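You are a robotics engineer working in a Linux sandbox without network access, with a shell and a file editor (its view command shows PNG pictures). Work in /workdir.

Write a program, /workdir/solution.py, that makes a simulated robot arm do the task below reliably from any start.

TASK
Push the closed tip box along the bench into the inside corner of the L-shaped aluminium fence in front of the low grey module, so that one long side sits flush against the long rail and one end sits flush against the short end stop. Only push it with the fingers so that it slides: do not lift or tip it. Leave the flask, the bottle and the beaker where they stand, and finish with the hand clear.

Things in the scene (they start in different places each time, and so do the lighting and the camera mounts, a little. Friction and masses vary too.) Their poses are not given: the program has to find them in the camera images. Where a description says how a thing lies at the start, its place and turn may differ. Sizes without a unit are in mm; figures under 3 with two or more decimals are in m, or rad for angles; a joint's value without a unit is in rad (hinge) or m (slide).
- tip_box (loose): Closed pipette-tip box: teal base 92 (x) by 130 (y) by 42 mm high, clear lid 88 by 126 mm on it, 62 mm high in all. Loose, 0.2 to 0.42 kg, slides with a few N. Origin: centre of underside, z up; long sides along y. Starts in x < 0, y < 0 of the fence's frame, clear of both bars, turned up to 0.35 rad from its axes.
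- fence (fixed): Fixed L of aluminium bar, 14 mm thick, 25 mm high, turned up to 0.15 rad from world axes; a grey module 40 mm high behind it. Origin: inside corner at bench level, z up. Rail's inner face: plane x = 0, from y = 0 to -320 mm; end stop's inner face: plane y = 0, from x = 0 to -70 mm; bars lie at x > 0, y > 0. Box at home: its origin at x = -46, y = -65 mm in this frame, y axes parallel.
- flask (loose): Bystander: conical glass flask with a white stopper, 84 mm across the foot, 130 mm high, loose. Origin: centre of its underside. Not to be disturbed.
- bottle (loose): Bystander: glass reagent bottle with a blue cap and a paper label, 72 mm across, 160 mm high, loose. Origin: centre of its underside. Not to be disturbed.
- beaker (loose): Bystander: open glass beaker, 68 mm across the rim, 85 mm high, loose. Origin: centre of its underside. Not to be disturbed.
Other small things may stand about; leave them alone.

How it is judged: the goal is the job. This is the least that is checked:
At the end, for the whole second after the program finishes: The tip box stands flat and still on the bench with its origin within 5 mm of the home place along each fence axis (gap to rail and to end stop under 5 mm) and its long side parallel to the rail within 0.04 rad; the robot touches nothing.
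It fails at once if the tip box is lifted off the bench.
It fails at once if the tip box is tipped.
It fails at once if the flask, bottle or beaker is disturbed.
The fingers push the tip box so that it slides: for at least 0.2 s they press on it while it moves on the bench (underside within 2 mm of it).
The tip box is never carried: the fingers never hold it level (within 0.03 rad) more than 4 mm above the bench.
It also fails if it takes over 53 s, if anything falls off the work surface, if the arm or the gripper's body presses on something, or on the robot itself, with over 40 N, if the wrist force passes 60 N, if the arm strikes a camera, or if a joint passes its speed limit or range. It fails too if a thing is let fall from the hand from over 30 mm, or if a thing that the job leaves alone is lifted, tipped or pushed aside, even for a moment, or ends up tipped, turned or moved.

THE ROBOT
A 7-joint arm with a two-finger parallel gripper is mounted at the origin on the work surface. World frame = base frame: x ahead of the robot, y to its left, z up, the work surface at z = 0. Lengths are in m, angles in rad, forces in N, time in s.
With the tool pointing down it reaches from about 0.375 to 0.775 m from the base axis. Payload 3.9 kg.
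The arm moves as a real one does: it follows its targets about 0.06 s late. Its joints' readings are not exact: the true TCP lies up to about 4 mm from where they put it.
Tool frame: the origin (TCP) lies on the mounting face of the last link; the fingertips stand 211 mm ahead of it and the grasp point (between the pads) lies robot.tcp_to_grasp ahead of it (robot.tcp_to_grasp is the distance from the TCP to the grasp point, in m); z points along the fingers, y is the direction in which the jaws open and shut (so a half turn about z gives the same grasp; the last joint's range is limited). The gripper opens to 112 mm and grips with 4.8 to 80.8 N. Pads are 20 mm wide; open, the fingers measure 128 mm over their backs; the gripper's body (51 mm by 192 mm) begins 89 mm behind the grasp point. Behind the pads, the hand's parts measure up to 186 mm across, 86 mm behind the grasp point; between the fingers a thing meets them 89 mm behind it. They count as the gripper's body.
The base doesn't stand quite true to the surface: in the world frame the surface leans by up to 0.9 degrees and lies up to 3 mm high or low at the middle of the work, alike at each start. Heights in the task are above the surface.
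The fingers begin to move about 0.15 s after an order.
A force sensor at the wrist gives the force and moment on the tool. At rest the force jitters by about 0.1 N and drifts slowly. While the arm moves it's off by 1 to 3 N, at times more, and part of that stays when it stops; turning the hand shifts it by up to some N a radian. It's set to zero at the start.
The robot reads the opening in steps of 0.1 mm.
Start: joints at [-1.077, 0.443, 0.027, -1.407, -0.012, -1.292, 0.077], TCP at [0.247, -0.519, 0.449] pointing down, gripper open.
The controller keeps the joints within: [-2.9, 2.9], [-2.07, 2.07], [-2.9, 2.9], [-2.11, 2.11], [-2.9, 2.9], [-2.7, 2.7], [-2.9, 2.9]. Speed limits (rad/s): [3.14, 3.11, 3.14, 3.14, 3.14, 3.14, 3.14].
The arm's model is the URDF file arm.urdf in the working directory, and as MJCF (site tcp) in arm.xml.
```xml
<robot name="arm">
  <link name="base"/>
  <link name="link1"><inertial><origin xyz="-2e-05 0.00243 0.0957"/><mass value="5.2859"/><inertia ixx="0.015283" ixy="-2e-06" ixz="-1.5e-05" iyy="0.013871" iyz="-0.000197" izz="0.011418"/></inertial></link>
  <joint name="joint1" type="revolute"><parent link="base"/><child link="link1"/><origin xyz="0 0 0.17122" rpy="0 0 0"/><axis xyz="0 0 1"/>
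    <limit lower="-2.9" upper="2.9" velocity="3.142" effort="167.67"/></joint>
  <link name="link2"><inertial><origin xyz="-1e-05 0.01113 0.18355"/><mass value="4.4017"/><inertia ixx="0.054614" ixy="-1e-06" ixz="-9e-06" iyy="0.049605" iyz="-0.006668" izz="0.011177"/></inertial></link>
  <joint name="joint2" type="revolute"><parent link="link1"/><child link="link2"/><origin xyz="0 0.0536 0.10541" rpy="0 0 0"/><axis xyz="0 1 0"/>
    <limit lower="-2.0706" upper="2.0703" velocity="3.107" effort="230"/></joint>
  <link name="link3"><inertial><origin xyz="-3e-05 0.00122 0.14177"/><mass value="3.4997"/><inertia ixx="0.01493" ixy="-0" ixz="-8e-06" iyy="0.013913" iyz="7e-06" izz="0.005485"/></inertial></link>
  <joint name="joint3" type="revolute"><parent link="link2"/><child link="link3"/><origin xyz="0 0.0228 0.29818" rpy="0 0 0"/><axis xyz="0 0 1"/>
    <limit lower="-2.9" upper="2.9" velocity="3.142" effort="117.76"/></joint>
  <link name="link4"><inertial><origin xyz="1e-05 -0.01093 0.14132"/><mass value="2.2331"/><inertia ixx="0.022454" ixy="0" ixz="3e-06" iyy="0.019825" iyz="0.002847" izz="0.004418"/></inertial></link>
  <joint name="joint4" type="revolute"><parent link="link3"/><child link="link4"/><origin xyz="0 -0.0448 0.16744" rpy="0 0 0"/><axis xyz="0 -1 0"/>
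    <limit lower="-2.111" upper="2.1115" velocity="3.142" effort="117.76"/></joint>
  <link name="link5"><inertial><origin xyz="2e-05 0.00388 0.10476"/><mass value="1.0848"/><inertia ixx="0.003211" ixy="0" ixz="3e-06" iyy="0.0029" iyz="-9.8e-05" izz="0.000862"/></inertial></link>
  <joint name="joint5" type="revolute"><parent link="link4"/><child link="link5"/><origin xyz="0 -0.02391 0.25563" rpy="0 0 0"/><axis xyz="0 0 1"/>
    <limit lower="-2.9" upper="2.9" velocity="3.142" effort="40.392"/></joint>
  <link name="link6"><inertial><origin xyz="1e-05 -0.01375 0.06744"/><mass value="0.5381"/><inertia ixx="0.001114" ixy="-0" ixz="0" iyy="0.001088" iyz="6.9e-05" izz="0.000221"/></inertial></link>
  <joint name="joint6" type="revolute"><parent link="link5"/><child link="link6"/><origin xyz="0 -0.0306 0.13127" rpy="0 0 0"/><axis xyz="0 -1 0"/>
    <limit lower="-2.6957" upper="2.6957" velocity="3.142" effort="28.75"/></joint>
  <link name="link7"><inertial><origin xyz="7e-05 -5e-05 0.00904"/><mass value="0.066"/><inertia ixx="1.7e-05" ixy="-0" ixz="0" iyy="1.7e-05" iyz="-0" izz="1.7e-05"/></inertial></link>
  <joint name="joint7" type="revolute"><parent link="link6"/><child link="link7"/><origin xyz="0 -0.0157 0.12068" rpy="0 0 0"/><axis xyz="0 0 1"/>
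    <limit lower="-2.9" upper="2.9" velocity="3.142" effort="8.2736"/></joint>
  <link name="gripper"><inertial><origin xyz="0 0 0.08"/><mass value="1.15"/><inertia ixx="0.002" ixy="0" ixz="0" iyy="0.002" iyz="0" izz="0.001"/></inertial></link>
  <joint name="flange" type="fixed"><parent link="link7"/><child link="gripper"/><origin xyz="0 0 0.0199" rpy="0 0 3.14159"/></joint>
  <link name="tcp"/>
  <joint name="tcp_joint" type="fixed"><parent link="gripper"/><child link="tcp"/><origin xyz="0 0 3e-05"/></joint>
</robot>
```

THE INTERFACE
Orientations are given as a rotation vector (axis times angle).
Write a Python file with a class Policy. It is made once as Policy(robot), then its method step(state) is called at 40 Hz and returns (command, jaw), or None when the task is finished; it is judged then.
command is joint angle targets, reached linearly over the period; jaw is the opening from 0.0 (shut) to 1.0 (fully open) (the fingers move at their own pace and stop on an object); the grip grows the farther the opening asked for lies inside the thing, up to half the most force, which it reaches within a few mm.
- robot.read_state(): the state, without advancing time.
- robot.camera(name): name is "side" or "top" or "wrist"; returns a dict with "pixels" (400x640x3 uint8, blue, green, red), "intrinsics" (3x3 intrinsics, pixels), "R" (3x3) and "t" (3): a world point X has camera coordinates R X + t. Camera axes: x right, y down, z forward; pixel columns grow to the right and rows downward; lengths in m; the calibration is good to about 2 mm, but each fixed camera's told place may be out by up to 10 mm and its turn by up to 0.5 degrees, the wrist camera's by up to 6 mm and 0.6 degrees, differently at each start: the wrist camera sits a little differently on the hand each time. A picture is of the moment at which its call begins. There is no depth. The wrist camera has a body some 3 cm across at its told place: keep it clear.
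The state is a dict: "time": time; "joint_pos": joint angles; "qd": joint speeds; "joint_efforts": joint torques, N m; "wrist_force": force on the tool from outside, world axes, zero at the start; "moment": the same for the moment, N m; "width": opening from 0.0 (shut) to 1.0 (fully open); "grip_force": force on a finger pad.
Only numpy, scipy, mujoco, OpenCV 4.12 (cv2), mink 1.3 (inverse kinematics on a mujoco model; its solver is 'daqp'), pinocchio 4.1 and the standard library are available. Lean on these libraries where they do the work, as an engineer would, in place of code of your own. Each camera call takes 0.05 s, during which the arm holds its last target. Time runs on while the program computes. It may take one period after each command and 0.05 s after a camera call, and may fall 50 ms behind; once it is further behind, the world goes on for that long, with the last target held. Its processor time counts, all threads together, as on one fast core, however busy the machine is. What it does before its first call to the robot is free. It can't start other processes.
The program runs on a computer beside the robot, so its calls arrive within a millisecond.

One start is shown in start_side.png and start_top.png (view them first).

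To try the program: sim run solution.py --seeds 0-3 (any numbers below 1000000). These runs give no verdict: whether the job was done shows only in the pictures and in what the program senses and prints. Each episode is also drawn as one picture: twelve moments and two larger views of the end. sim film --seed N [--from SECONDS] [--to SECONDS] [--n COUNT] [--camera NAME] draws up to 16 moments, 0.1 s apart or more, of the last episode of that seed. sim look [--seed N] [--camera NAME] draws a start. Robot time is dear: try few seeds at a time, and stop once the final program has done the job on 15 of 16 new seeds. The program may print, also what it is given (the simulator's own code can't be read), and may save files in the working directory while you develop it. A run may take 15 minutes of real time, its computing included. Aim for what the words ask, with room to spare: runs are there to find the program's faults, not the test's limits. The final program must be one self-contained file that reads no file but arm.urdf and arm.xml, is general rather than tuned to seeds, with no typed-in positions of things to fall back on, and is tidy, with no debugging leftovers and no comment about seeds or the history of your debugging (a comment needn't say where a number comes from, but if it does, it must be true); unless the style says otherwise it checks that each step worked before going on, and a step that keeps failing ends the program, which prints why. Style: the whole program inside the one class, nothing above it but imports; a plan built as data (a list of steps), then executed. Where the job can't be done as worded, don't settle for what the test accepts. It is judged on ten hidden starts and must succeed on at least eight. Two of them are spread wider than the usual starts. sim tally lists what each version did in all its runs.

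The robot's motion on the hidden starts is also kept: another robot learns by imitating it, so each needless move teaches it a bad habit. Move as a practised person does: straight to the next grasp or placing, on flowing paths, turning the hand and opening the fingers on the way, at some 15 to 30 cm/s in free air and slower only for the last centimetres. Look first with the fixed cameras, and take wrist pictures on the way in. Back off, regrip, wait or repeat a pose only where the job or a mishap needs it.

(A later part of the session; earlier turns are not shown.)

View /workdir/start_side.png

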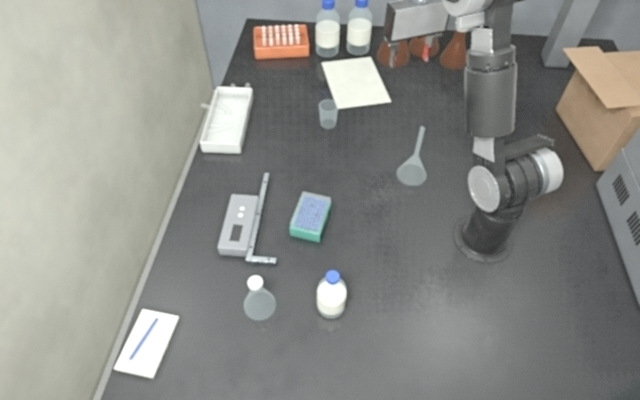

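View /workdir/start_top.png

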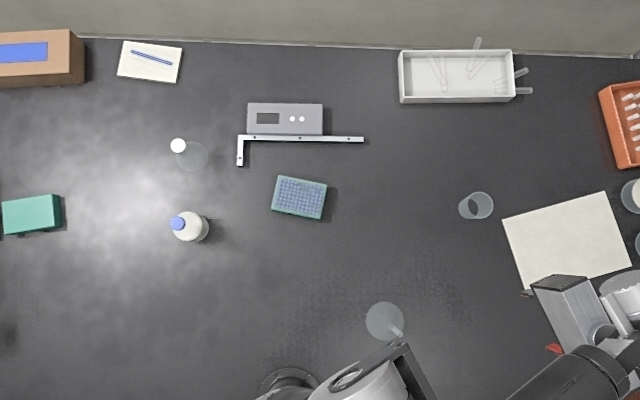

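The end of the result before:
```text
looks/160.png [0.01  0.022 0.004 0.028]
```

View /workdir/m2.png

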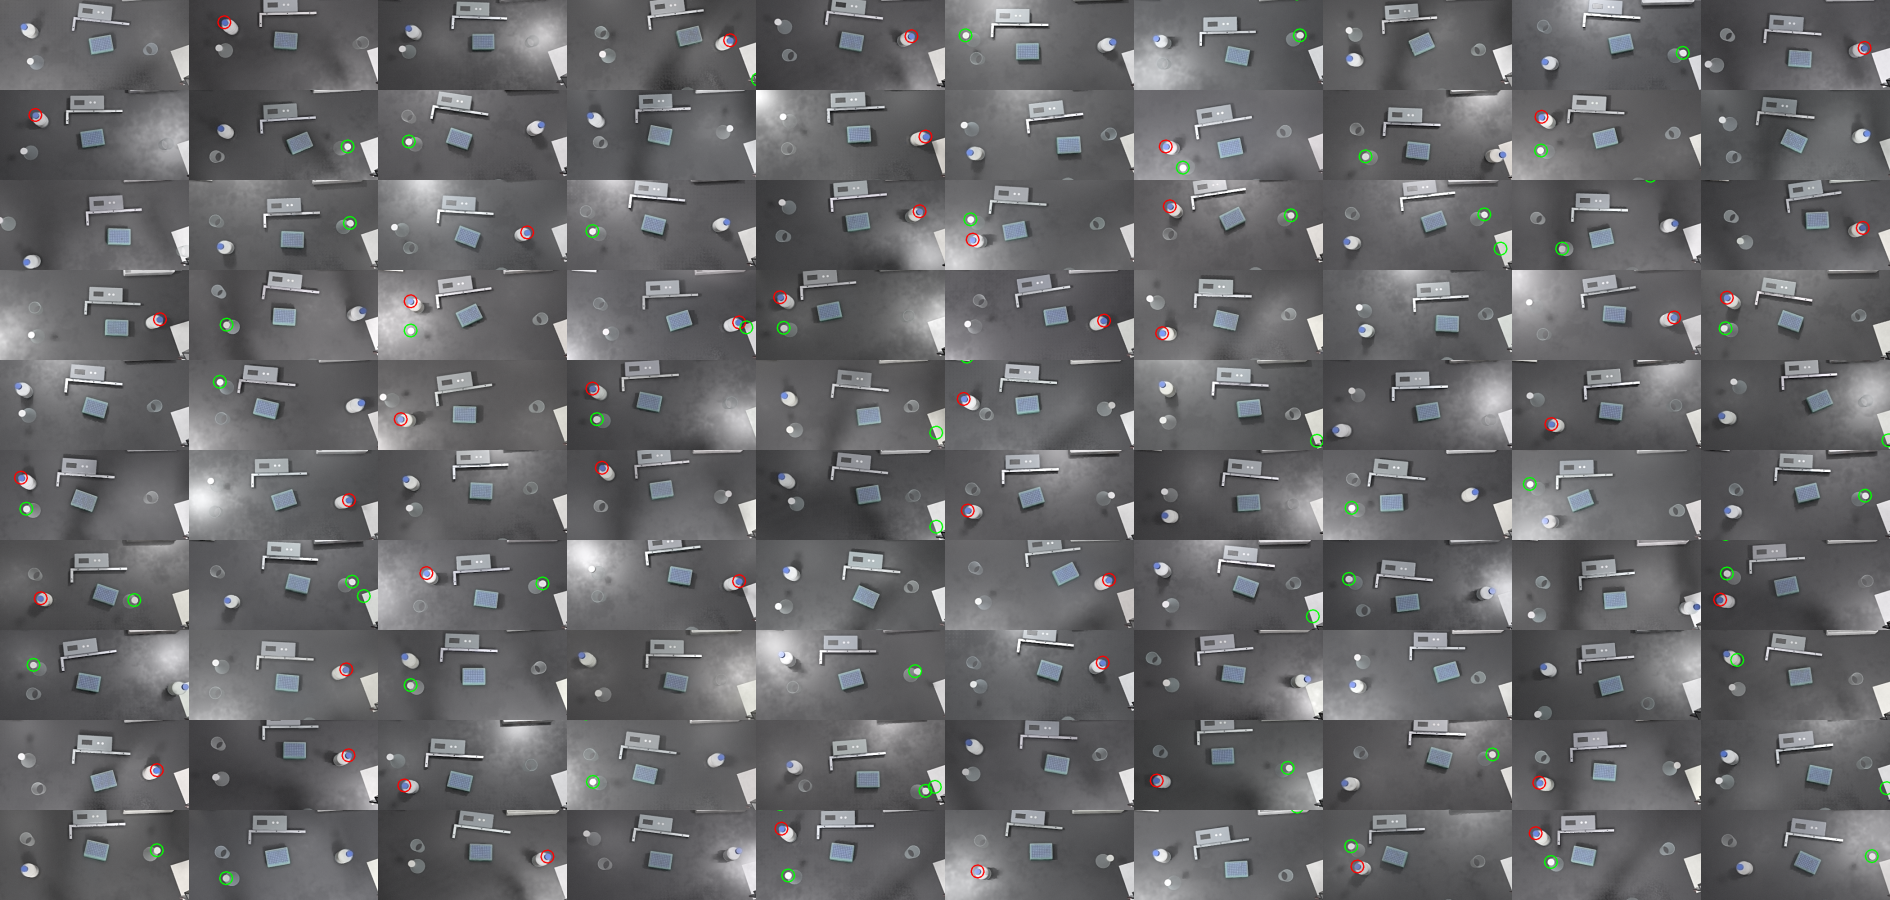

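```bash
cd /workdir; export OMP_NUM_THREADS=1 OPENBLAS_NUM_THREADS=1; cat > t5.py <<'E'
import numpy as np,itertools
from solution import Policy
np.set_printoptions(precision=3,suppress=True,linewidth=200)
q0=np.array([-1.077,0.443,0.027,-1.407,-0.012,-1.292,0.077])
for bx,by,yaw in itertools.product((0.36,0.38,0.40,0.64),(-0.28,-0.05,0.14),(-0.55,0.55)):
    P=Policy(None);P.q=q0;P.base=P.reference_of(q0);P.state=dict(wrist_force=np.zeros(3),moment=np.zeros(3))
    P.box=np.array([bx,by,yaw]);P.fence=P.compose(np.array([bx,by,yaw*.3]),[.16,.2,0])
    Q=[q0];err=0
    try:
        for f in(P.reach,P.lower,P.push,P.withdraw):
            for q in f():
                Q.append(q);err=max(err,np.abs(P.reference_of(q)-P.reference())[[0,1,3]].max())
    except P.Failed as e: print(bx,by,yaw,e);continue
    Q=np.array(Q);print(bx,by,yaw,'err %.4f'%err,'speed %.2f'%(np.abs(np.diff(Q,axis=0)).max()/.025),Q.min(0),Q.max(0))
E
python t5.py; cat solution.py
```

```text
0.36 -0.28 -0.55 err 0.0000 speed 0.96 [-1.077  0.216 -0.2   -2.041 -0.012 -1.292 -1.067] [-0.199  0.62   0.027 -1.407  0.236 -0.577  0.077]
0.36 -0.28 0.55 err 0.0000 speed 2.14 [-1.077  0.282 -0.    -2.015 -0.012 -1.292 -1.913] [-0.313  0.552  0.027 -1.407  0.068 -0.601  0.077]
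0.36 -0.05 -0.55 err 0.0000 speed 1.30 [-1.077  0.258 -1.1   -2.044 -0.012 -1.292 -1.282] [ 0.818  1.064  0.027 -1.407  1.151 -0.977  0.077]
0.36 -0.05 0.55 err 0.0000 speed 1.16 [-1.077  0.192 -0.8   -2.064 -0.012 -1.292 -2.155] [ 0.791  0.799  0.027 -1.407  0.86  -0.73   0.077]
0.36 0.14 -0.55 err 0.0000 speed 1.42 [-1.077  0.04  -1.1   -2.044 -0.012 -1.292 -0.827] [ 1.357  1.117  0.027 -1.407  1.134 -0.963  0.268]
0.36 0.14 0.55 err 0.0000 speed 1.28 [-1.077  0.047 -1.    -2.045 -0.012 -1.292 -1.811] [ 1.207  1.021  0.027 -1.407  1.065 -0.855  0.077]
0.38 -0.28 -0.55 err 0.0000 speed 0.85 [-1.077  0.205  0.    -2.055 -0.012 -1.292 -0.883] [-0.329  0.596  0.027 -1.407  0.05  -0.571  0.077]
0.38 -0.28 0.55 err 0.0000 speed 2.05 [-1.077  0.316 -0.    -1.966 -0.012 -1.292 -1.885] [-0.3    0.572  0.027 -1.407  0.066 -0.626  0.077]
0.38 -0.05 -0.55 err 0.0000 speed 1.29 [-1.077  0.238 -1.1   -2.057 -0.012 -1.292 -1.285] [ 0.817  1.085  0.027 -1.407  1.147 -0.93   0.077]
0.38 -0.05 0.55 err 0.0000 speed 1.10 [-1.077  0.178 -0.6   -2.054 -0.012 -1.292 -1.946] [ 0.639  0.709  0.027 -1.407  0.646 -0.654  0.077]
0.38 0.14 -0.55 err 0.0000 speed 1.41 [-1.077  0.036 -1.1   -2.046 -0.012 -1.292 -0.834] [ 1.358  1.135  0.027 -1.407  1.133 -0.91   0.288]
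0.38 0.14 0.55 err 0.0000 speed 1.08 [-1.077  0.041 -0.7   -2.044 -0.012 -1.292 -1.539] [ 1.038  0.846  0.027 -1.407  0.749 -0.677  0.077]
0.4 -0.28 -0.55 err 0.0000 speed 0.80 [-1.077  0.232  0.    -2.014 -0.012 -1.292 -0.865] [-0.317  0.623  0.027 -1.407  0.047 -0.591  0.077]
0.4 -0.28 0.55 err 0.0000 speed 1.96 [-1.077  0.337 -0.    -1.915 -0.012 -1.292 -1.86 ] [-0.288  0.594  0.027 -1.407  0.064 -0.651  0.077]
0.4 -0.05 -0.55 err 0.0000 speed 1.27 [-1.077  0.231 -1.1   -2.055 -0.012 -1.292 -1.282] [ 0.811  1.106  0.027 -1.407  1.162 -0.903  0.077]
0.4 -0.05 0.55 err 0.0000 speed 1.04 [-1.077  0.169 -0.4   -2.049 -0.012 -1.292 -1.746] [ 0.486  0.646  0.027 -1.407  0.438 -0.612  0.077]
0.4 0.14 -0.55 err 0.0000 speed 1.21 [-1.077  0.021 -0.8   -2.058 -0.012 -1.292 -0.631] [ 1.153  0.95   0.027 -1.407  0.825 -0.677  0.301]
0.4 0.14 0.55 err 0.0000 speed 0.96 [-1.077  0.046 -0.5   -2.037 -0.012 -1.292 -1.356] [ 0.89   0.77   0.027 -1.407  0.536 -0.62   0.077]
0.64 -0.28 -0.55 err 0.0000 speed 0.56 [-1.077  0.426 -0.    -1.461 -0.012 -1.4   -0.719] [-0.218  1.031  0.027 -0.812  0.029 -0.908  0.077]
0.64 -0.28 0.55 err 0.0000 speed 1.08 [-1.077  0.437 -0.    -1.434 -0.012 -1.416 -1.634] [-0.193  0.95   0.027 -0.951  0.046 -1.037  0.077]
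0.64 -0.05 -0.55 err 0.0000 speed 0.55 [-1.077  0.304 -0.    -1.663 -0.012 -1.314 -0.394] [ 0.093  0.97   0.027 -0.976  0.018 -0.782  0.077]
0.64 -0.05 0.55 err 0.0000 speed 0.67 [-1.077  0.335 -0.    -1.611 -0.012 -1.292 -1.312] [ 0.132  0.91   0.027 -1.086  0.049 -0.9    0.077]
0.64 0.14 -0.55 err 0.0000 speed 0.59 [-1.077  0.209 -0.    -1.79  -0.012 -1.382 -0.127] [ 0.342  1.043  0.027 -0.828  0.006 -0.798  0.25 ]
0.64 0.14 0.55 err 0.0000 speed 0.58 [-1.077  0.237 -0.    -1.75  -0.012 -1.341 -1.007] [ 0.388  0.993  0.027 -0.921  0.043 -0.884  0.077]
import cv2
import mink
import mujoco
import numpy as np
from scipy.optimize import least_squares
from scipy.spatial.transform import Rotation


class Policy:
    """Pushes the tip box into the corner of the fence in one diagonal stroke.

    The open fingers straddle the box's near corner, one behind the long side
    and one behind the end, so the box is steered without being gripped.

    Poses on the bench are (x, y, yaw). The arm follows a reference made of the
    pose of a box that would lie against both fingers, the fingertips' height,
    the hand's lean and the elbow's swivel. The reference moves as a sum of
    smooth, overlapping strokes.
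    """

    class Failed(Exception):
        """A step did not work."""

    DT = 0.025
    X, Y, YAW, HEIGHT, LEAN, SWIVEL = range(6)

    # The things (m).
    BOX_HALF, BOX_HEIGHT = np.array([0.046, 0.065]), 0.042
    LID_HALF, LID_HEIGHT = np.array([0.044, 0.063]), 0.062
    HOME = np.array([-0.046, -0.065, 0.0])
    BAR, BAR_HEIGHT, RAIL, STOP = 0.014, 0.025, 0.320, 0.070
    RAIL_FREE = 0.090                   # far end of the rail, with no module behind it
    BOTTLE_HEIGHT, BOTTLE_RADIUS = 0.160, 0.036
    FLASK_HEIGHT, STOPPER_RADIUS = 0.130, 0.018

    # The robot (m, rad).
    TIP, OPENING, PAD_HALF = 0.211, 0.112, 0.010
    BODY_HALF, BODY_HEIGHT = np.array([0.0255, 0.096]), 0.100  # it begins so far above the fingertips
    ELBOW_FOLD, MOST_SWIVEL = -2.06, -1.1

    # The motion (m, rad, m/s, N).
    HEADINGS = (0.62, 0.46, 0.72, 0.32)  # of the hand on the box, best first: along its diagonal
    ROOM = 0.020                        # wanted between the gripper's body and a bystander
    TRAVEL_HEIGHT, CLEAR_HEIGHT, PUSH_HEIGHT = 0.20, 0.16, 0.016
    PUSH_LEAN = 0.04                    # the fingertips lead, so they touch low down
    PUSH_SLOPE = 0.016                  # downhill, so the pads never drag the box up
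    STANDOFF, SEAT_TRAVEL = 0.010, 0.025
    LEAD = np.array([-0.001, 0.002, 0])  # on meeting the box: the arm lags most sideways
    RELEASE = np.array([-0.009, -0.014, 0])
    SEAT_GAP = np.array([0.005, 0.008])  # the rail is met first, then the end stop
    AIR_SPEED, LOWER_SPEED, PUSH_SPEED, SEAT_SPEED = 0.28, 0.20, 0.10, 0.015
    SEAT_FORCE, BLOCKED_FORCE = np.array([8.0, 9.0]), 15.0
    YAW_YIELD, SQUARE_MOMENT = 0.35, 0.08  # rad/s per N m; N m
    GAP_TOLERANCE, YAW_TOLERANCE = 0.0025, 0.025
    TRIES = 3

    def __init__(self, robot):
        self.robot = robot
        cv2.setNumThreads(1)
        model = mujoco.MjModel.from_xml_path("arm.xml")
        self.config = mink.Configuration(model)
        self.tool_task = mink.FrameTask("tcp", "site", position_cost=1.0, orientation_cost=0.5)
        self.elbow_task = mink.PostureTask(model, cost=[0, 0, 0.1, 0, 0, 0, 0])
        self.limits = [mink.ConfigurationLimit(model, min_distance_from_limits=0.02)]
        self.clock = 0.0
        self.strokes = []
        self.heading = self.HEADINGS[0]
        self.bench = None  # its height as the wrist camera sees it
        # Each step: what to do, what to do first if it fails, and where to go on from.
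        self.plan = [
            (self.survey, self.pause, self.survey),
            (self.reach, None, None),
            (self.aim, self.hover, self.aim),
            (self.lower, self.withdraw, self.aim),
            (self.push, self.withdraw, self.aim),
            (self.seat, self.withdraw, self.aim),
            (self.withdraw, None, None),
            (self.check, None, self.aim),
        ]
        self.commands = self.execute()

    def step(self, state):
        self.state = state
        command = next(self.commands, None)
        return None if command is None else (command, 1.0)

    def execute(self):
        """Runs the plan. A step yields joint targets, and raises Failed if it did not work."""
        self.q = np.array(self.state["joint_pos"])
        self.base = self.reference_of(self.q)
        actions = [action for action, _, _ in self.plan]
        failures = [0] * len(actions)
        index = 0
        while index < len(actions):
            action, recover, resume = self.plan[index]
            try:
                yield from action() or ()
                index += 1
            except self.Failed as reason:
                print(f"{action.__name__} failed: {reason}")
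                failures[index] += 1
                if recover:
                    yield from recover()
                if resume is None or failures[index] == self.TRIES:
                    print(f"Giving up, the job is not done: {reason}")
                    return
                index = actions.index(resume)

    # ------------------------------------------------------------------ steps

    def survey(self):
        """Finds the box and the fence with a fixed camera, and a heading that leaves the hand room."""
        view = self.robot.camera("top")
        try:
            self.box, self.fence = self.find_scene(view)
        except self.Failed:
            view = self.robot.camera("side")
            self.box, self.fence = self.find_scene(view)
        bystanders = self.find_tall_bystanders(view)
        heading = max(self.HEADINGS, key=lambda heading: min(self.clearance(heading, bystanders), self.ROOM))
        if self.clearance(heading, bystanders) < 0:
            raise self.Failed("a bystander stands where the hand has to go")
        self.heading = heading
        self.base = self.reference_of(self.q)

    def reach(self):
        """Travels above the bystanders to the box's corner, turning the hand on the way."""
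        start = self.behind(self.box)
        lean, swivel = self.choose_posture(start)
        duration = self.stroke(self.AIR_SPEED, 0.6, pose=start, height=self.TRAVEL_HEIGHT,
                               lean=lean, swivel=swivel)
        yield from self.follow(duration - 0.4)
        self.stroke(self.LOWER_SPEED, 0.5, height=self.PUSH_HEIGHT)
        yield from self.follow(0.2)

    def aim(self):
        """Measures the box and the fence against the fingers with the wrist camera."""
        self.look_closely()
        if np.any(self.relative(self.fence, self.box)[:2] > self.HOME[:2] + self.STANDOFF):
            raise self.Failed("the box lies past the fence, so no push takes it home")

    def lower(self):
        """Brings the fingers down on either side of the box's corner."""
        self.wrench_zero = self.wrench_reading()
        self.stroke(self.LOWER_SPEED, 0.25, pose=self.behind(self.box))
        self.stroke(self.LOWER_SPEED, 0.5, height=self.PUSH_HEIGHT)
        while self.reference()[self.HEIGHT] > self.PUSH_HEIGHT + 0.010:
            if self.blocked():
                self.halt()
                raise self.Failed("a finger came down on something")
            yield self.advance()

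    def push(self):
        """Slides the box to just short of the corner, squaring it to the rail on the way."""
        short = np.maximum(self.HOME[:2] - self.SEAT_GAP, self.relative(self.fence, self.box)[:2])
        end = self.compose(self.fence, np.r_[short, 0])
        distance = np.linalg.norm(end[:2] - self.box[:2])
        self.stroke(self.PUSH_SPEED, 0.25, pose=self.compose(self.box, self.LEAD))
        yield from self.follow(0.25)
        duration = self.stroke(self.PUSH_SPEED, 0.5, pose=np.r_[end[:2], self.box[2]],
                               height=self.PUSH_HEIGHT - self.PUSH_SLOPE * distance, lean=self.PUSH_LEAN)
        self.strokes.append((self.clock + 0.1 * duration, 0.7 * duration, 0.3 * duration,
                             np.eye(6)[self.YAW] * (end[2] - self.box[2])))
        readings = []
        for _ in range(round((duration - 0.2) / self.DT)):
            self.box = self.reference()[:3]
            if self.blocked():
                self.halt()
                if np.linalg.norm(self.box[:2] - end[:2]) > self.SEAT_TRAVEL:
                    raise self.Failed("the box met something on its way")
                return
            readings.append(self.wrench_reading())
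            yield self.advance()
        if distance > self.SEAT_TRAVEL:  # turning the hand has shifted the sensor's zero
            self.wrench_zero = np.median(readings[-12:], axis=0)

    def seat(self):
        """Creeps on, letting the bars turn box and hand, until both push back squarely."""
        axes = self.rotation(self.fence[2])
        travel = np.zeros(2)
        seated_for, yaw_yield, last_moment = 0.0, self.YAW_YIELD, 0.0
        for tick in range(round(4.0 / self.DT)):
            self.box = self.reference()[:3]
            force, moment = self.load_on_box()
            pressure = -axes.T @ force / self.SEAT_FORCE
            twisted = pressure.max() > 0.2 and abs(moment) > self.SQUARE_MOMENT
            if twisted:
                if moment * last_moment < 0:  # just past flush, where the contact is far stiffer
                    yaw_yield /= 5
                last_moment = moment
            seated = pressure.min() > 0.75 and (not twisted or yaw_yield < self.YAW_YIELD)
            seated_for = seated_for + self.DT if seated else 0.0
            if seated_for >= 0.15:
                return
            if travel.max() > self.SEAT_TRAVEL:
                break
            speed = self.SEAT_SPEED * min(1.0, (tick + 1) * self.DT / 0.15)
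            creep = self.DT * speed * np.clip(1.3 * (1 - pressure), -1, 1)
            turn = self.DT * np.clip(yaw_yield * moment, -0.12, 0.12) if twisted else 0.0
            travel += creep
            self.base[:3] += np.r_[axes @ creep, turn]
            yield self.advance()
        raise self.Failed("the box did not come up square against both bars")

    def withdraw(self):
        """Eases the fingers off the box and rises clear of it."""
        self.stroke(self.PUSH_SPEED, 0.22, pose=self.compose(self.reference()[:3], self.RELEASE))
        yield from self.follow(0.2)
        yield from self.hover()

    def check(self):
        """Confirms from above that the box is at home."""
        self.look_closely()
        error = self.relative(self.fence, self.box) - self.HOME
        report = (f"gaps of {-1000 * error[0]:.1f} mm to the rail and {-1000 * error[1]:.1f} mm "
                  f"to the end stop, turned {error[2]:.3f} rad")
        if error[:2].min() < -self.GAP_TOLERANCE or error[:2].max() > 2 * self.GAP_TOLERANCE or abs(error[2]) > self.YAW_TOLERANCE:
            raise self.Failed(report)
        print(f"The box is at home: {report}.")

    def hover(self):
        """Comes to rest above the box, where the wrist camera sees it."""
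        self.stroke(self.AIR_SPEED, 0.35, height=self.CLEAR_HEIGHT)
        yield from self.follow(max(start + duration for start, duration, _, _ in self.strokes) - self.clock)

    def pause(self):
        yield from self.follow(0.1)

    # ----------------------------------------------------------------- motion

    def stroke(self, speed, ramp, pose=None, height=None, lean=None, swivel=None):
        """Starts a stroke to the given values, on top of those under way; returns its duration."""
        goal = self.base + sum(change for *_, change in self.strokes)
        change = np.zeros(6)
        for part, value in ((slice(3), pose), (self.HEIGHT, height), (self.LEAN, lean), (self.SWIVEL, swivel)):
            if value is not None:
                change[part] = value - goal[part]
        duration = max(np.linalg.norm(change[[self.X, self.Y, self.HEIGHT]]) / speed, ramp) + ramp
        self.strokes.append((self.clock, duration, ramp, change))
        return duration

    @staticmethod
    def progress(time, duration, ramp):
        """The share of a stroke that is done: a steady speed between two cosine ramps."""
< truncated lines 269-326 >
...ef clearance(self, heading, bystanders):
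        """The least gap, along the push, between the gripper's body and the (centre, radius) bystanders."""
        body_on_box = self.compose(self.cradle(heading), [-self.PUSH_LEAN * self.BODY_HEIGHT, 0, 0])
        least = np.inf
        for pose in np.linspace(self.behind(self.box), self.compose(self.fence, self.HOME), 10):
            body = self.compose(pose, body_on_box)
            for centre, radius in bystanders:
                outside = np.abs(self.relative(body, np.r_[centre, 0])[:2]) - self.BODY_HALF
                least = min(least, np.linalg.norm(np.maximum(outside, 0)) - radius)
        return least

    def tool_frame(self, q):
        self.config.update(q)
        pose = self.config.get_transform_frame_to_world("tcp", "site")
        return pose.rotation().as_matrix(), pose.translation()

    def reference_of(self, q):
        turn, place = self.tool_frame(q)
        tips = place + self.TIP * turn[:, 2]
        hand = np.r_[tips[:2], np.arctan2(turn[1, 0], turn[0, 0])]
        return np.r_[self.compose(hand, self.relative(self.cradle(self.heading), np.zeros(3))),
                     tips[2], np.arcsin(turn[2, 0]), q[2]]

    def solve_ik(self, reference, q, iterations):
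        x, y, yaw = self.compose(reference[:3], self.cradle(self.heading))
        turn = Rotation.from_euler("ZYX", [yaw, -reference[self.LEAN], np.pi]).as_matrix()
        place = np.array([x, y, reference[self.HEIGHT]]) - self.TIP * turn[:, 2]
        self.tool_task.set_target(mink.SE3.from_rotation_and_translation(mink.SO3.from_matrix(turn), place))
        self.elbow_task.set_target(np.full(7, reference[self.SWIVEL]))
        self.config.update(q)
        for _ in range(iterations):
            change = mink.solve_ik(self.config, [self.tool_task, self.elbow_task], 1.0, "daqp",
                                   damping=1e-5, limits=self.limits)
            self.config.integrate_inplace(change / max(1.0, np.abs(change).max() / 0.3), 1.0)
        return self.config.q.copy()

    def choose_posture(self, pose):
        """The least elbow swivel, and then forward lean, that reach a pose near the base."""
        postures = [(self.PUSH_LEAN, swivel) for swivel in np.linspace(0, self.MOST_SWIVEL, 12)]
        postures += [(lean, self.MOST_SWIVEL) for lean in np.linspace(self.PUSH_LEAN, -0.12, 9)]
        q = self.solve_ik(np.r_[pose, self.PUSH_HEIGHT, postures[0]], self.q, iterations=12)
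        for posture in postures:
            q = self.solve_ik(np.r_[pose, self.PUSH_HEIGHT, posture], q, iterations=3)
            if q[3] > self.ELBOW_FOLD:
                return posture
        raise self.Failed("the box is too near the robot's base")

    # ----------------------------------------------------------------- vision

    def find_scene(self, view):
        """The poses of the box and the fence, searched for over the arm's reach."""
        box = self.find_box(view, (0.22, -0.6), (0.88, 0.6), np.linspace(-0.72, 0.72, 25))
        fence = self.find_fence(view, box[:2], box[:2] + 0.36, np.linspace(-0.3, 0.3, 31), spacing=0.012)
        return box, self.fit_fence(view, fence, box, bench=0.0)

    def look_closely(self):
        """Updates the poses of the box and the fence from a wrist picture."""
        q = np.array(self.robot.read_state()["joint_pos"])
        view = self.recalibrated(self.robot.camera("wrist"), q)
        box = self.find_box(view, self.box[:2] - 0.14, self.box[:2] + 0.14,
                            self.box[2] + np.linspace(-0.3, 0.3, 11))
        fence, bench = self.fence, self.bench
        if bench is None:  # so far the fence is known only as well as the fixed camera is
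            fence = self.find_fence(view, fence[:2] - 0.03, fence[:2] + 0.03, [fence[2]], spacing=0.003)
        box, bench = self.fit_box(view, box, fence, bench)
        self.box, self.fence, self.bench = box, self.fit_fence(view, fence, box, bench), bench

    def recalibrated(self, view, q):
        """The wrist view, shifted so that the red pads' tips appear where they are."""
        turn, place = self.tool_frame(q)
        corners = np.array([place + turn @ [self.PAD_HALF, side * self.OPENING / 2, self.TIP] for side in (-1, 1)])
        seen = []
        for (u, v), inward in zip(self.project(view, corners).astype(int), (np.max, np.min)):
            _, green, red = cv2.split(view["pixels"][v - 25:v + 35, u - 30:u + 30].astype(np.float32))
            redness = cv2.resize((red - green) / (red + green + 20), None, fx=4, fy=4)
            rows, columns = np.nonzero(cv2.morphologyEx(np.uint8(redness > 0.2), cv2.MORPH_OPEN, np.ones((5, 5))))
            if len(rows) < 500:
                return view
            seen.append([u - 30.5 + inward(columns) / 4, v - 25.5 + rows.min() / 4])
        shift = least_squares(lambda s: (self.project({**view, "t": view["t"] + s}, corners) - seen).ravel(),
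                              np.zeros(3)).x
        return {**view, "t": view["t"] + shift} if np.linalg.norm(shift) < 0.015 else view

    @staticmethod
    def project(view, points):
        rays = (points @ view["R"].T + view["t"]) @ view["intrinsics"].T
        return rays[..., :2] / rays[..., 2:]

    @staticmethod
    def plan_view(view, height, low, high, cell):
        """The picture redrawn on a level plane; rows run along x and columns along y."""
        plane = np.c_[view["R"][:, :2], view["R"][:, 2] * height + view["t"]]
        cells = np.array([[0, cell, low[0]], [cell, 0, low[1]], [0, 0, 1]])
        rows, columns = np.round(np.subtract(high, low) / cell).astype(int)
        return cv2.warpPerspective(view["pixels"], view["intrinsics"] @ plane @ cells, (columns, rows),
                                   flags=cv2.INTER_LINEAR | cv2.WARP_INVERSE_MAP,
                                   borderMode=cv2.BORDER_REPLICATE).astype(np.float32)

    def find_box(self, view, low, high, yaws):
        """The rough pose of the box: the best match of its footprint to the teal and blue."""
        cell, half = 0.004, 22
        blue, green, red = cv2.split(self.plan_view(view, self.BOX_HEIGHT / 2, low, high, cell))
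        colour = (np.maximum(blue, green) - red) / (blue + green + red + 60)
        colour = np.clip(colour - np.median(colour), 0, 0.06)
        grid = cell * np.stack(np.mgrid[-half:half + 1, -half:half + 1], axis=-1)
        matches = []
        for yaw in yaws:
            depth = (self.BOX_HALF - np.abs(grid @ self.rotation(yaw))).min(axis=-1)
            footprint = np.clip(depth / cell + 0.5, 0, 1).astype(np.float32)
            _, score, _, (j, i) = cv2.minMaxLoc(cv2.matchTemplate(colour, footprint, cv2.TM_CCOEFF))
            likeness = np.corrcoef(colour[i:i + 2 * half + 1, j:j + 2 * half + 1].ravel(), footprint.ravel())[0, 1]
            matches.append((score, likeness, *(low + cell * np.array([i + half, j + half])), yaw))
        _, likeness, *pose = max(matches)
        if not likeness > 0.7:
            raise self.Failed("the tip box is not to be seen")
        return np.array(pose)

    def find_fence(self, view, low, high, yaws, spacing):
        """The rough pose of the fence: the best match of its bright L, with the corner in low..high."""
        cell, margin = 0.0025, 140
        rows, columns = np.round((high - low) / cell).astype(int)
        image = self.plan_view(view, self.BAR_HEIGHT, low - margin * cell, high + margin * cell, cell)
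        light = np.log(cv2.cvtColor(image, cv2.COLOR_BGR2GRAY) + 20)
        darkening = [np.tanh(-1.7 * cv2.Sobel(light, -1, axis, 1 - axis)) for axis in (0, 1)]
        points, normals = self.fence_outline(spacing)
        matches = []
        for yaw in yaws:
            score = np.zeros((rows, columns), np.float32)
            cells = np.round(points[:, :2] @ self.rotation(yaw).T / cell).astype(int) + margin
            for (i, j), (along_x, along_y) in zip(cells.tolist(), normals.tolist()):
                score += (along_x + along_y) * darkening[along_y != 0][i:i + rows, j:j + columns]
            _, best, _, (j, i) = cv2.minMaxLoc(score)
            matches.append((best, *(low + cell * np.array([i, j])), yaw))
        return np.array(max(matches)[1:])

    def find_tall_bystanders(self, view):
        """(centre, radius) of the bottle, by its blue cap, and of the flask's white stopper.

        The beaker is lower than the gripper's body ever comes.
        """
        cell, low, high = 0.002, self.box[:2] - 0.35, self.box[:2] + 0.35
        blue, green, red = cv2.split(self.plan_view(view, self.BOTTLE_HEIGHT, low, high, cell))
        blueness = (blue - green) / (blue + green + red + 60)
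        cap = blueness > np.median(blueness) + 0.06
        light = self.plan_view(view, self.FLASK_HEIGHT, low, high, cell).min(axis=2)
        stopper = (cv2.morphologyEx(light, cv2.MORPH_TOPHAT, np.ones((25, 25))) > 40) & (light > 160)
        disc = cv2.getStructuringElement(cv2.MORPH_ELLIPSE, (13, 13))
        found = []
        for mask, height, radius in ((cap, self.BOTTLE_HEIGHT, self.BOTTLE_RADIUS),
                                     (stopper, self.FLASK_HEIGHT, self.STOPPER_RADIUS)):
            blobs = cv2.morphologyEx(np.uint8(mask), cv2.MORPH_OPEN, disc)
            _, _, stats, centres = cv2.connectedComponentsWithStats(blobs)
            for centre, size in zip(low + cell * centres[1:, ::-1], cell * stats[1:, 2:4]):
                if size.max() < 0.055 and not self.on_box_or_fence(view, np.r_[centre, height]):
                    found.append((centre, radius))
        return found

    def on_box_or_fence(self, view, point):
        """Whether the line of sight through a point ends on the box, the bars or the module."""
        camera = -view["R"].T @ view["t"]
        spot = camera + (point - camera) * (camera[2] - self.BAR_HEIGHT) / (camera[2] - point[2])
        x, y, _ = self.relative(self.fence, spot)
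        return (np.all(np.abs(self.relative(self.box, spot)[:2]) < self.BOX_HALF)
                or (x > -0.01 and -self.RAIL < y < 0.025)
                or (x > -self.STOP - 0.01 and -0.01 < y < 0.025))

    @staticmethod
    def outline(edges, spacing):
        """Points along (start, end, outward normal) edges, and their normals."""
        points, normals = [], []
        for start, end, normal in edges:
            count = max(1, round(np.linalg.norm(np.subtract(end, start)) / spacing))
            points.extend(np.linspace(start, end, 2 * count + 1)[1::2])
            normals.extend([normal] * count)
        return np.array(points), np.array(normals, float)

    def fence_outline(self, spacing):
        bar, rail, stop, z = self.BAR, self.RAIL, self.STOP, self.BAR_HEIGHT
        return self.outline([((0, -rail, z), (0, 0, z), (-1, 0)),
                             ((bar, -rail, z), (bar, self.RAIL_FREE - rail, z), (1, 0)),
                             ((0, -rail, z), (bar, -rail, z), (0, -1)),
                             ((-stop, 0, z), (0, 0, z), (0, -1)),
                             ((-stop, bar, z), (bar, bar, z), (0, 1)),
                             ((-stop, 0, z), (-stop, bar, z), (-1, 0))], spacing)

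    def fit_fence(self, view, guess, box, bench):
        """Fits the top of the bars, leaving out the edges that the box may hide."""
        points, normals = self.fence_outline(0.003)
        box = self.relative(guess, box)
        from_box = np.abs((points[:, :2] - box[:2]) @ self.rotation(box[2])) - self.BOX_HALF
        free = (from_box.max(axis=1) > 0.015) | (normals.max(axis=1) > 0)
        return self.fit_edges(view, "fence", guess, bench, points[free], normals[free])[0]

    def fit_box(self, view, guess, fence, bench):
        """Fits the box's silhouette, where it shows against the bench and not against a bar.

        On each side the silhouette is the edge of the base or lid that shows farthest out.
        """
        camera = -view["R"].T @ view["t"]
        over = self.relative(guess, camera)[:2]
        rims = [(self.BOX_HALF, 0.0), (self.BOX_HALF, self.BOX_HEIGHT), (self.LID_HALF, self.LID_HEIGHT)]
        edges = []
        for normal in np.array([(1, 0), (0, 1), (-1, 0), (0, -1)]):
            half, z = max(rims, key=lambda rim: (rim[0] @ abs(normal) - over @ normal) / (camera[2] - rim[1]))
            along = 0.9 * half * normal[::-1]
            edges.append((np.r_[half * normal - along, z], np.r_[half * normal + along, z], normal))
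        points, normals = self.outline(edges, 0.003)
        box = self.relative(fence, guess)
        x, y = (points[:, :2] @ self.rotation(box[2]).T + box[:2]).T
        free = (x < -0.012) & ((y < -0.012) | (x < -self.STOP - 0.005))
        return self.fit_edges(view, "tip box", guess, bench, points[free], normals[free])

    def fit_edges(self, view, name, pose, bench, points, normals):
        """Moves an outline onto the nearest edges in the picture; returns its pose and the bench's height.

        The height is fitted too, from the outline's apparent size, if it is given as None.
        """
        grey = cv2.cvtColor(view["pixels"], cv2.COLOR_BGR2GRAY).astype(np.float32)
        camera = -view["R"].T @ view["t"]
        spread = np.sum((points[:, :2] - self.relative(pose, camera)[:2]) * normals, axis=1)
        jacobian = np.c_[normals, normals[:, 1] * points[:, 0] - normals[:, 0] * points[:, 1],
                         spread / (camera[2] - points[:, 2]) * (bench is None)]
        damping = np.diag([1e-2, 1e-2, 1e-4, 0.1])
        bench, spacing = bench or 0.0, 0.0004
        for reach in (0.006, 0.004, 0.0028):
            offsets = np.arange(-reach, reach + spacing / 2, spacing)
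            probes = np.repeat(points[:, None] + [0, 0, bench], len(offsets), axis=1)
            probes[..., :2] += offsets[:, None] * normals[:, None]
            probes[..., :2] = probes[..., :2] @ self.rotation(pose[2]).T + pose[:2]
            pixels = self.project(view, probes).astype(np.float32)
            profiles = np.log(cv2.remap(grey, pixels, None, cv2.INTER_LINEAR, borderValue=np.nan) + 20)
            drop = cv2.GaussianBlur(-np.gradient(profiles, 1000 * spacing, axis=1), (5, 1), 1)
            drop = np.maximum(drop, -0.3 * drop)  # in a glare the bench is the brighter side
            visible = np.isfinite(drop).all(axis=1)
            found = visible & (np.nan_to_num(drop).max(axis=1) > 0.02)
            rows, misses = jacobian[found], offsets[drop[found].argmax(axis=1)]
            change = np.zeros(4)
            for _ in range(6):
                weighted = rows.T / (1 + ((rows @ change - misses) / (reach / 3)) ** 2)
                change = np.linalg.solve(weighted @ rows + damping, weighted @ misses)
            pose, bench = self.compose(pose, change), bench + change[3]
        matched = np.sum(np.abs(rows @ change - misses) < 0.002)
        if matched < max(25, 0.4 * visible.sum()):
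            raise self.Failed(f"the outline of the {name} does not match the picture")
        return pose, bench
```

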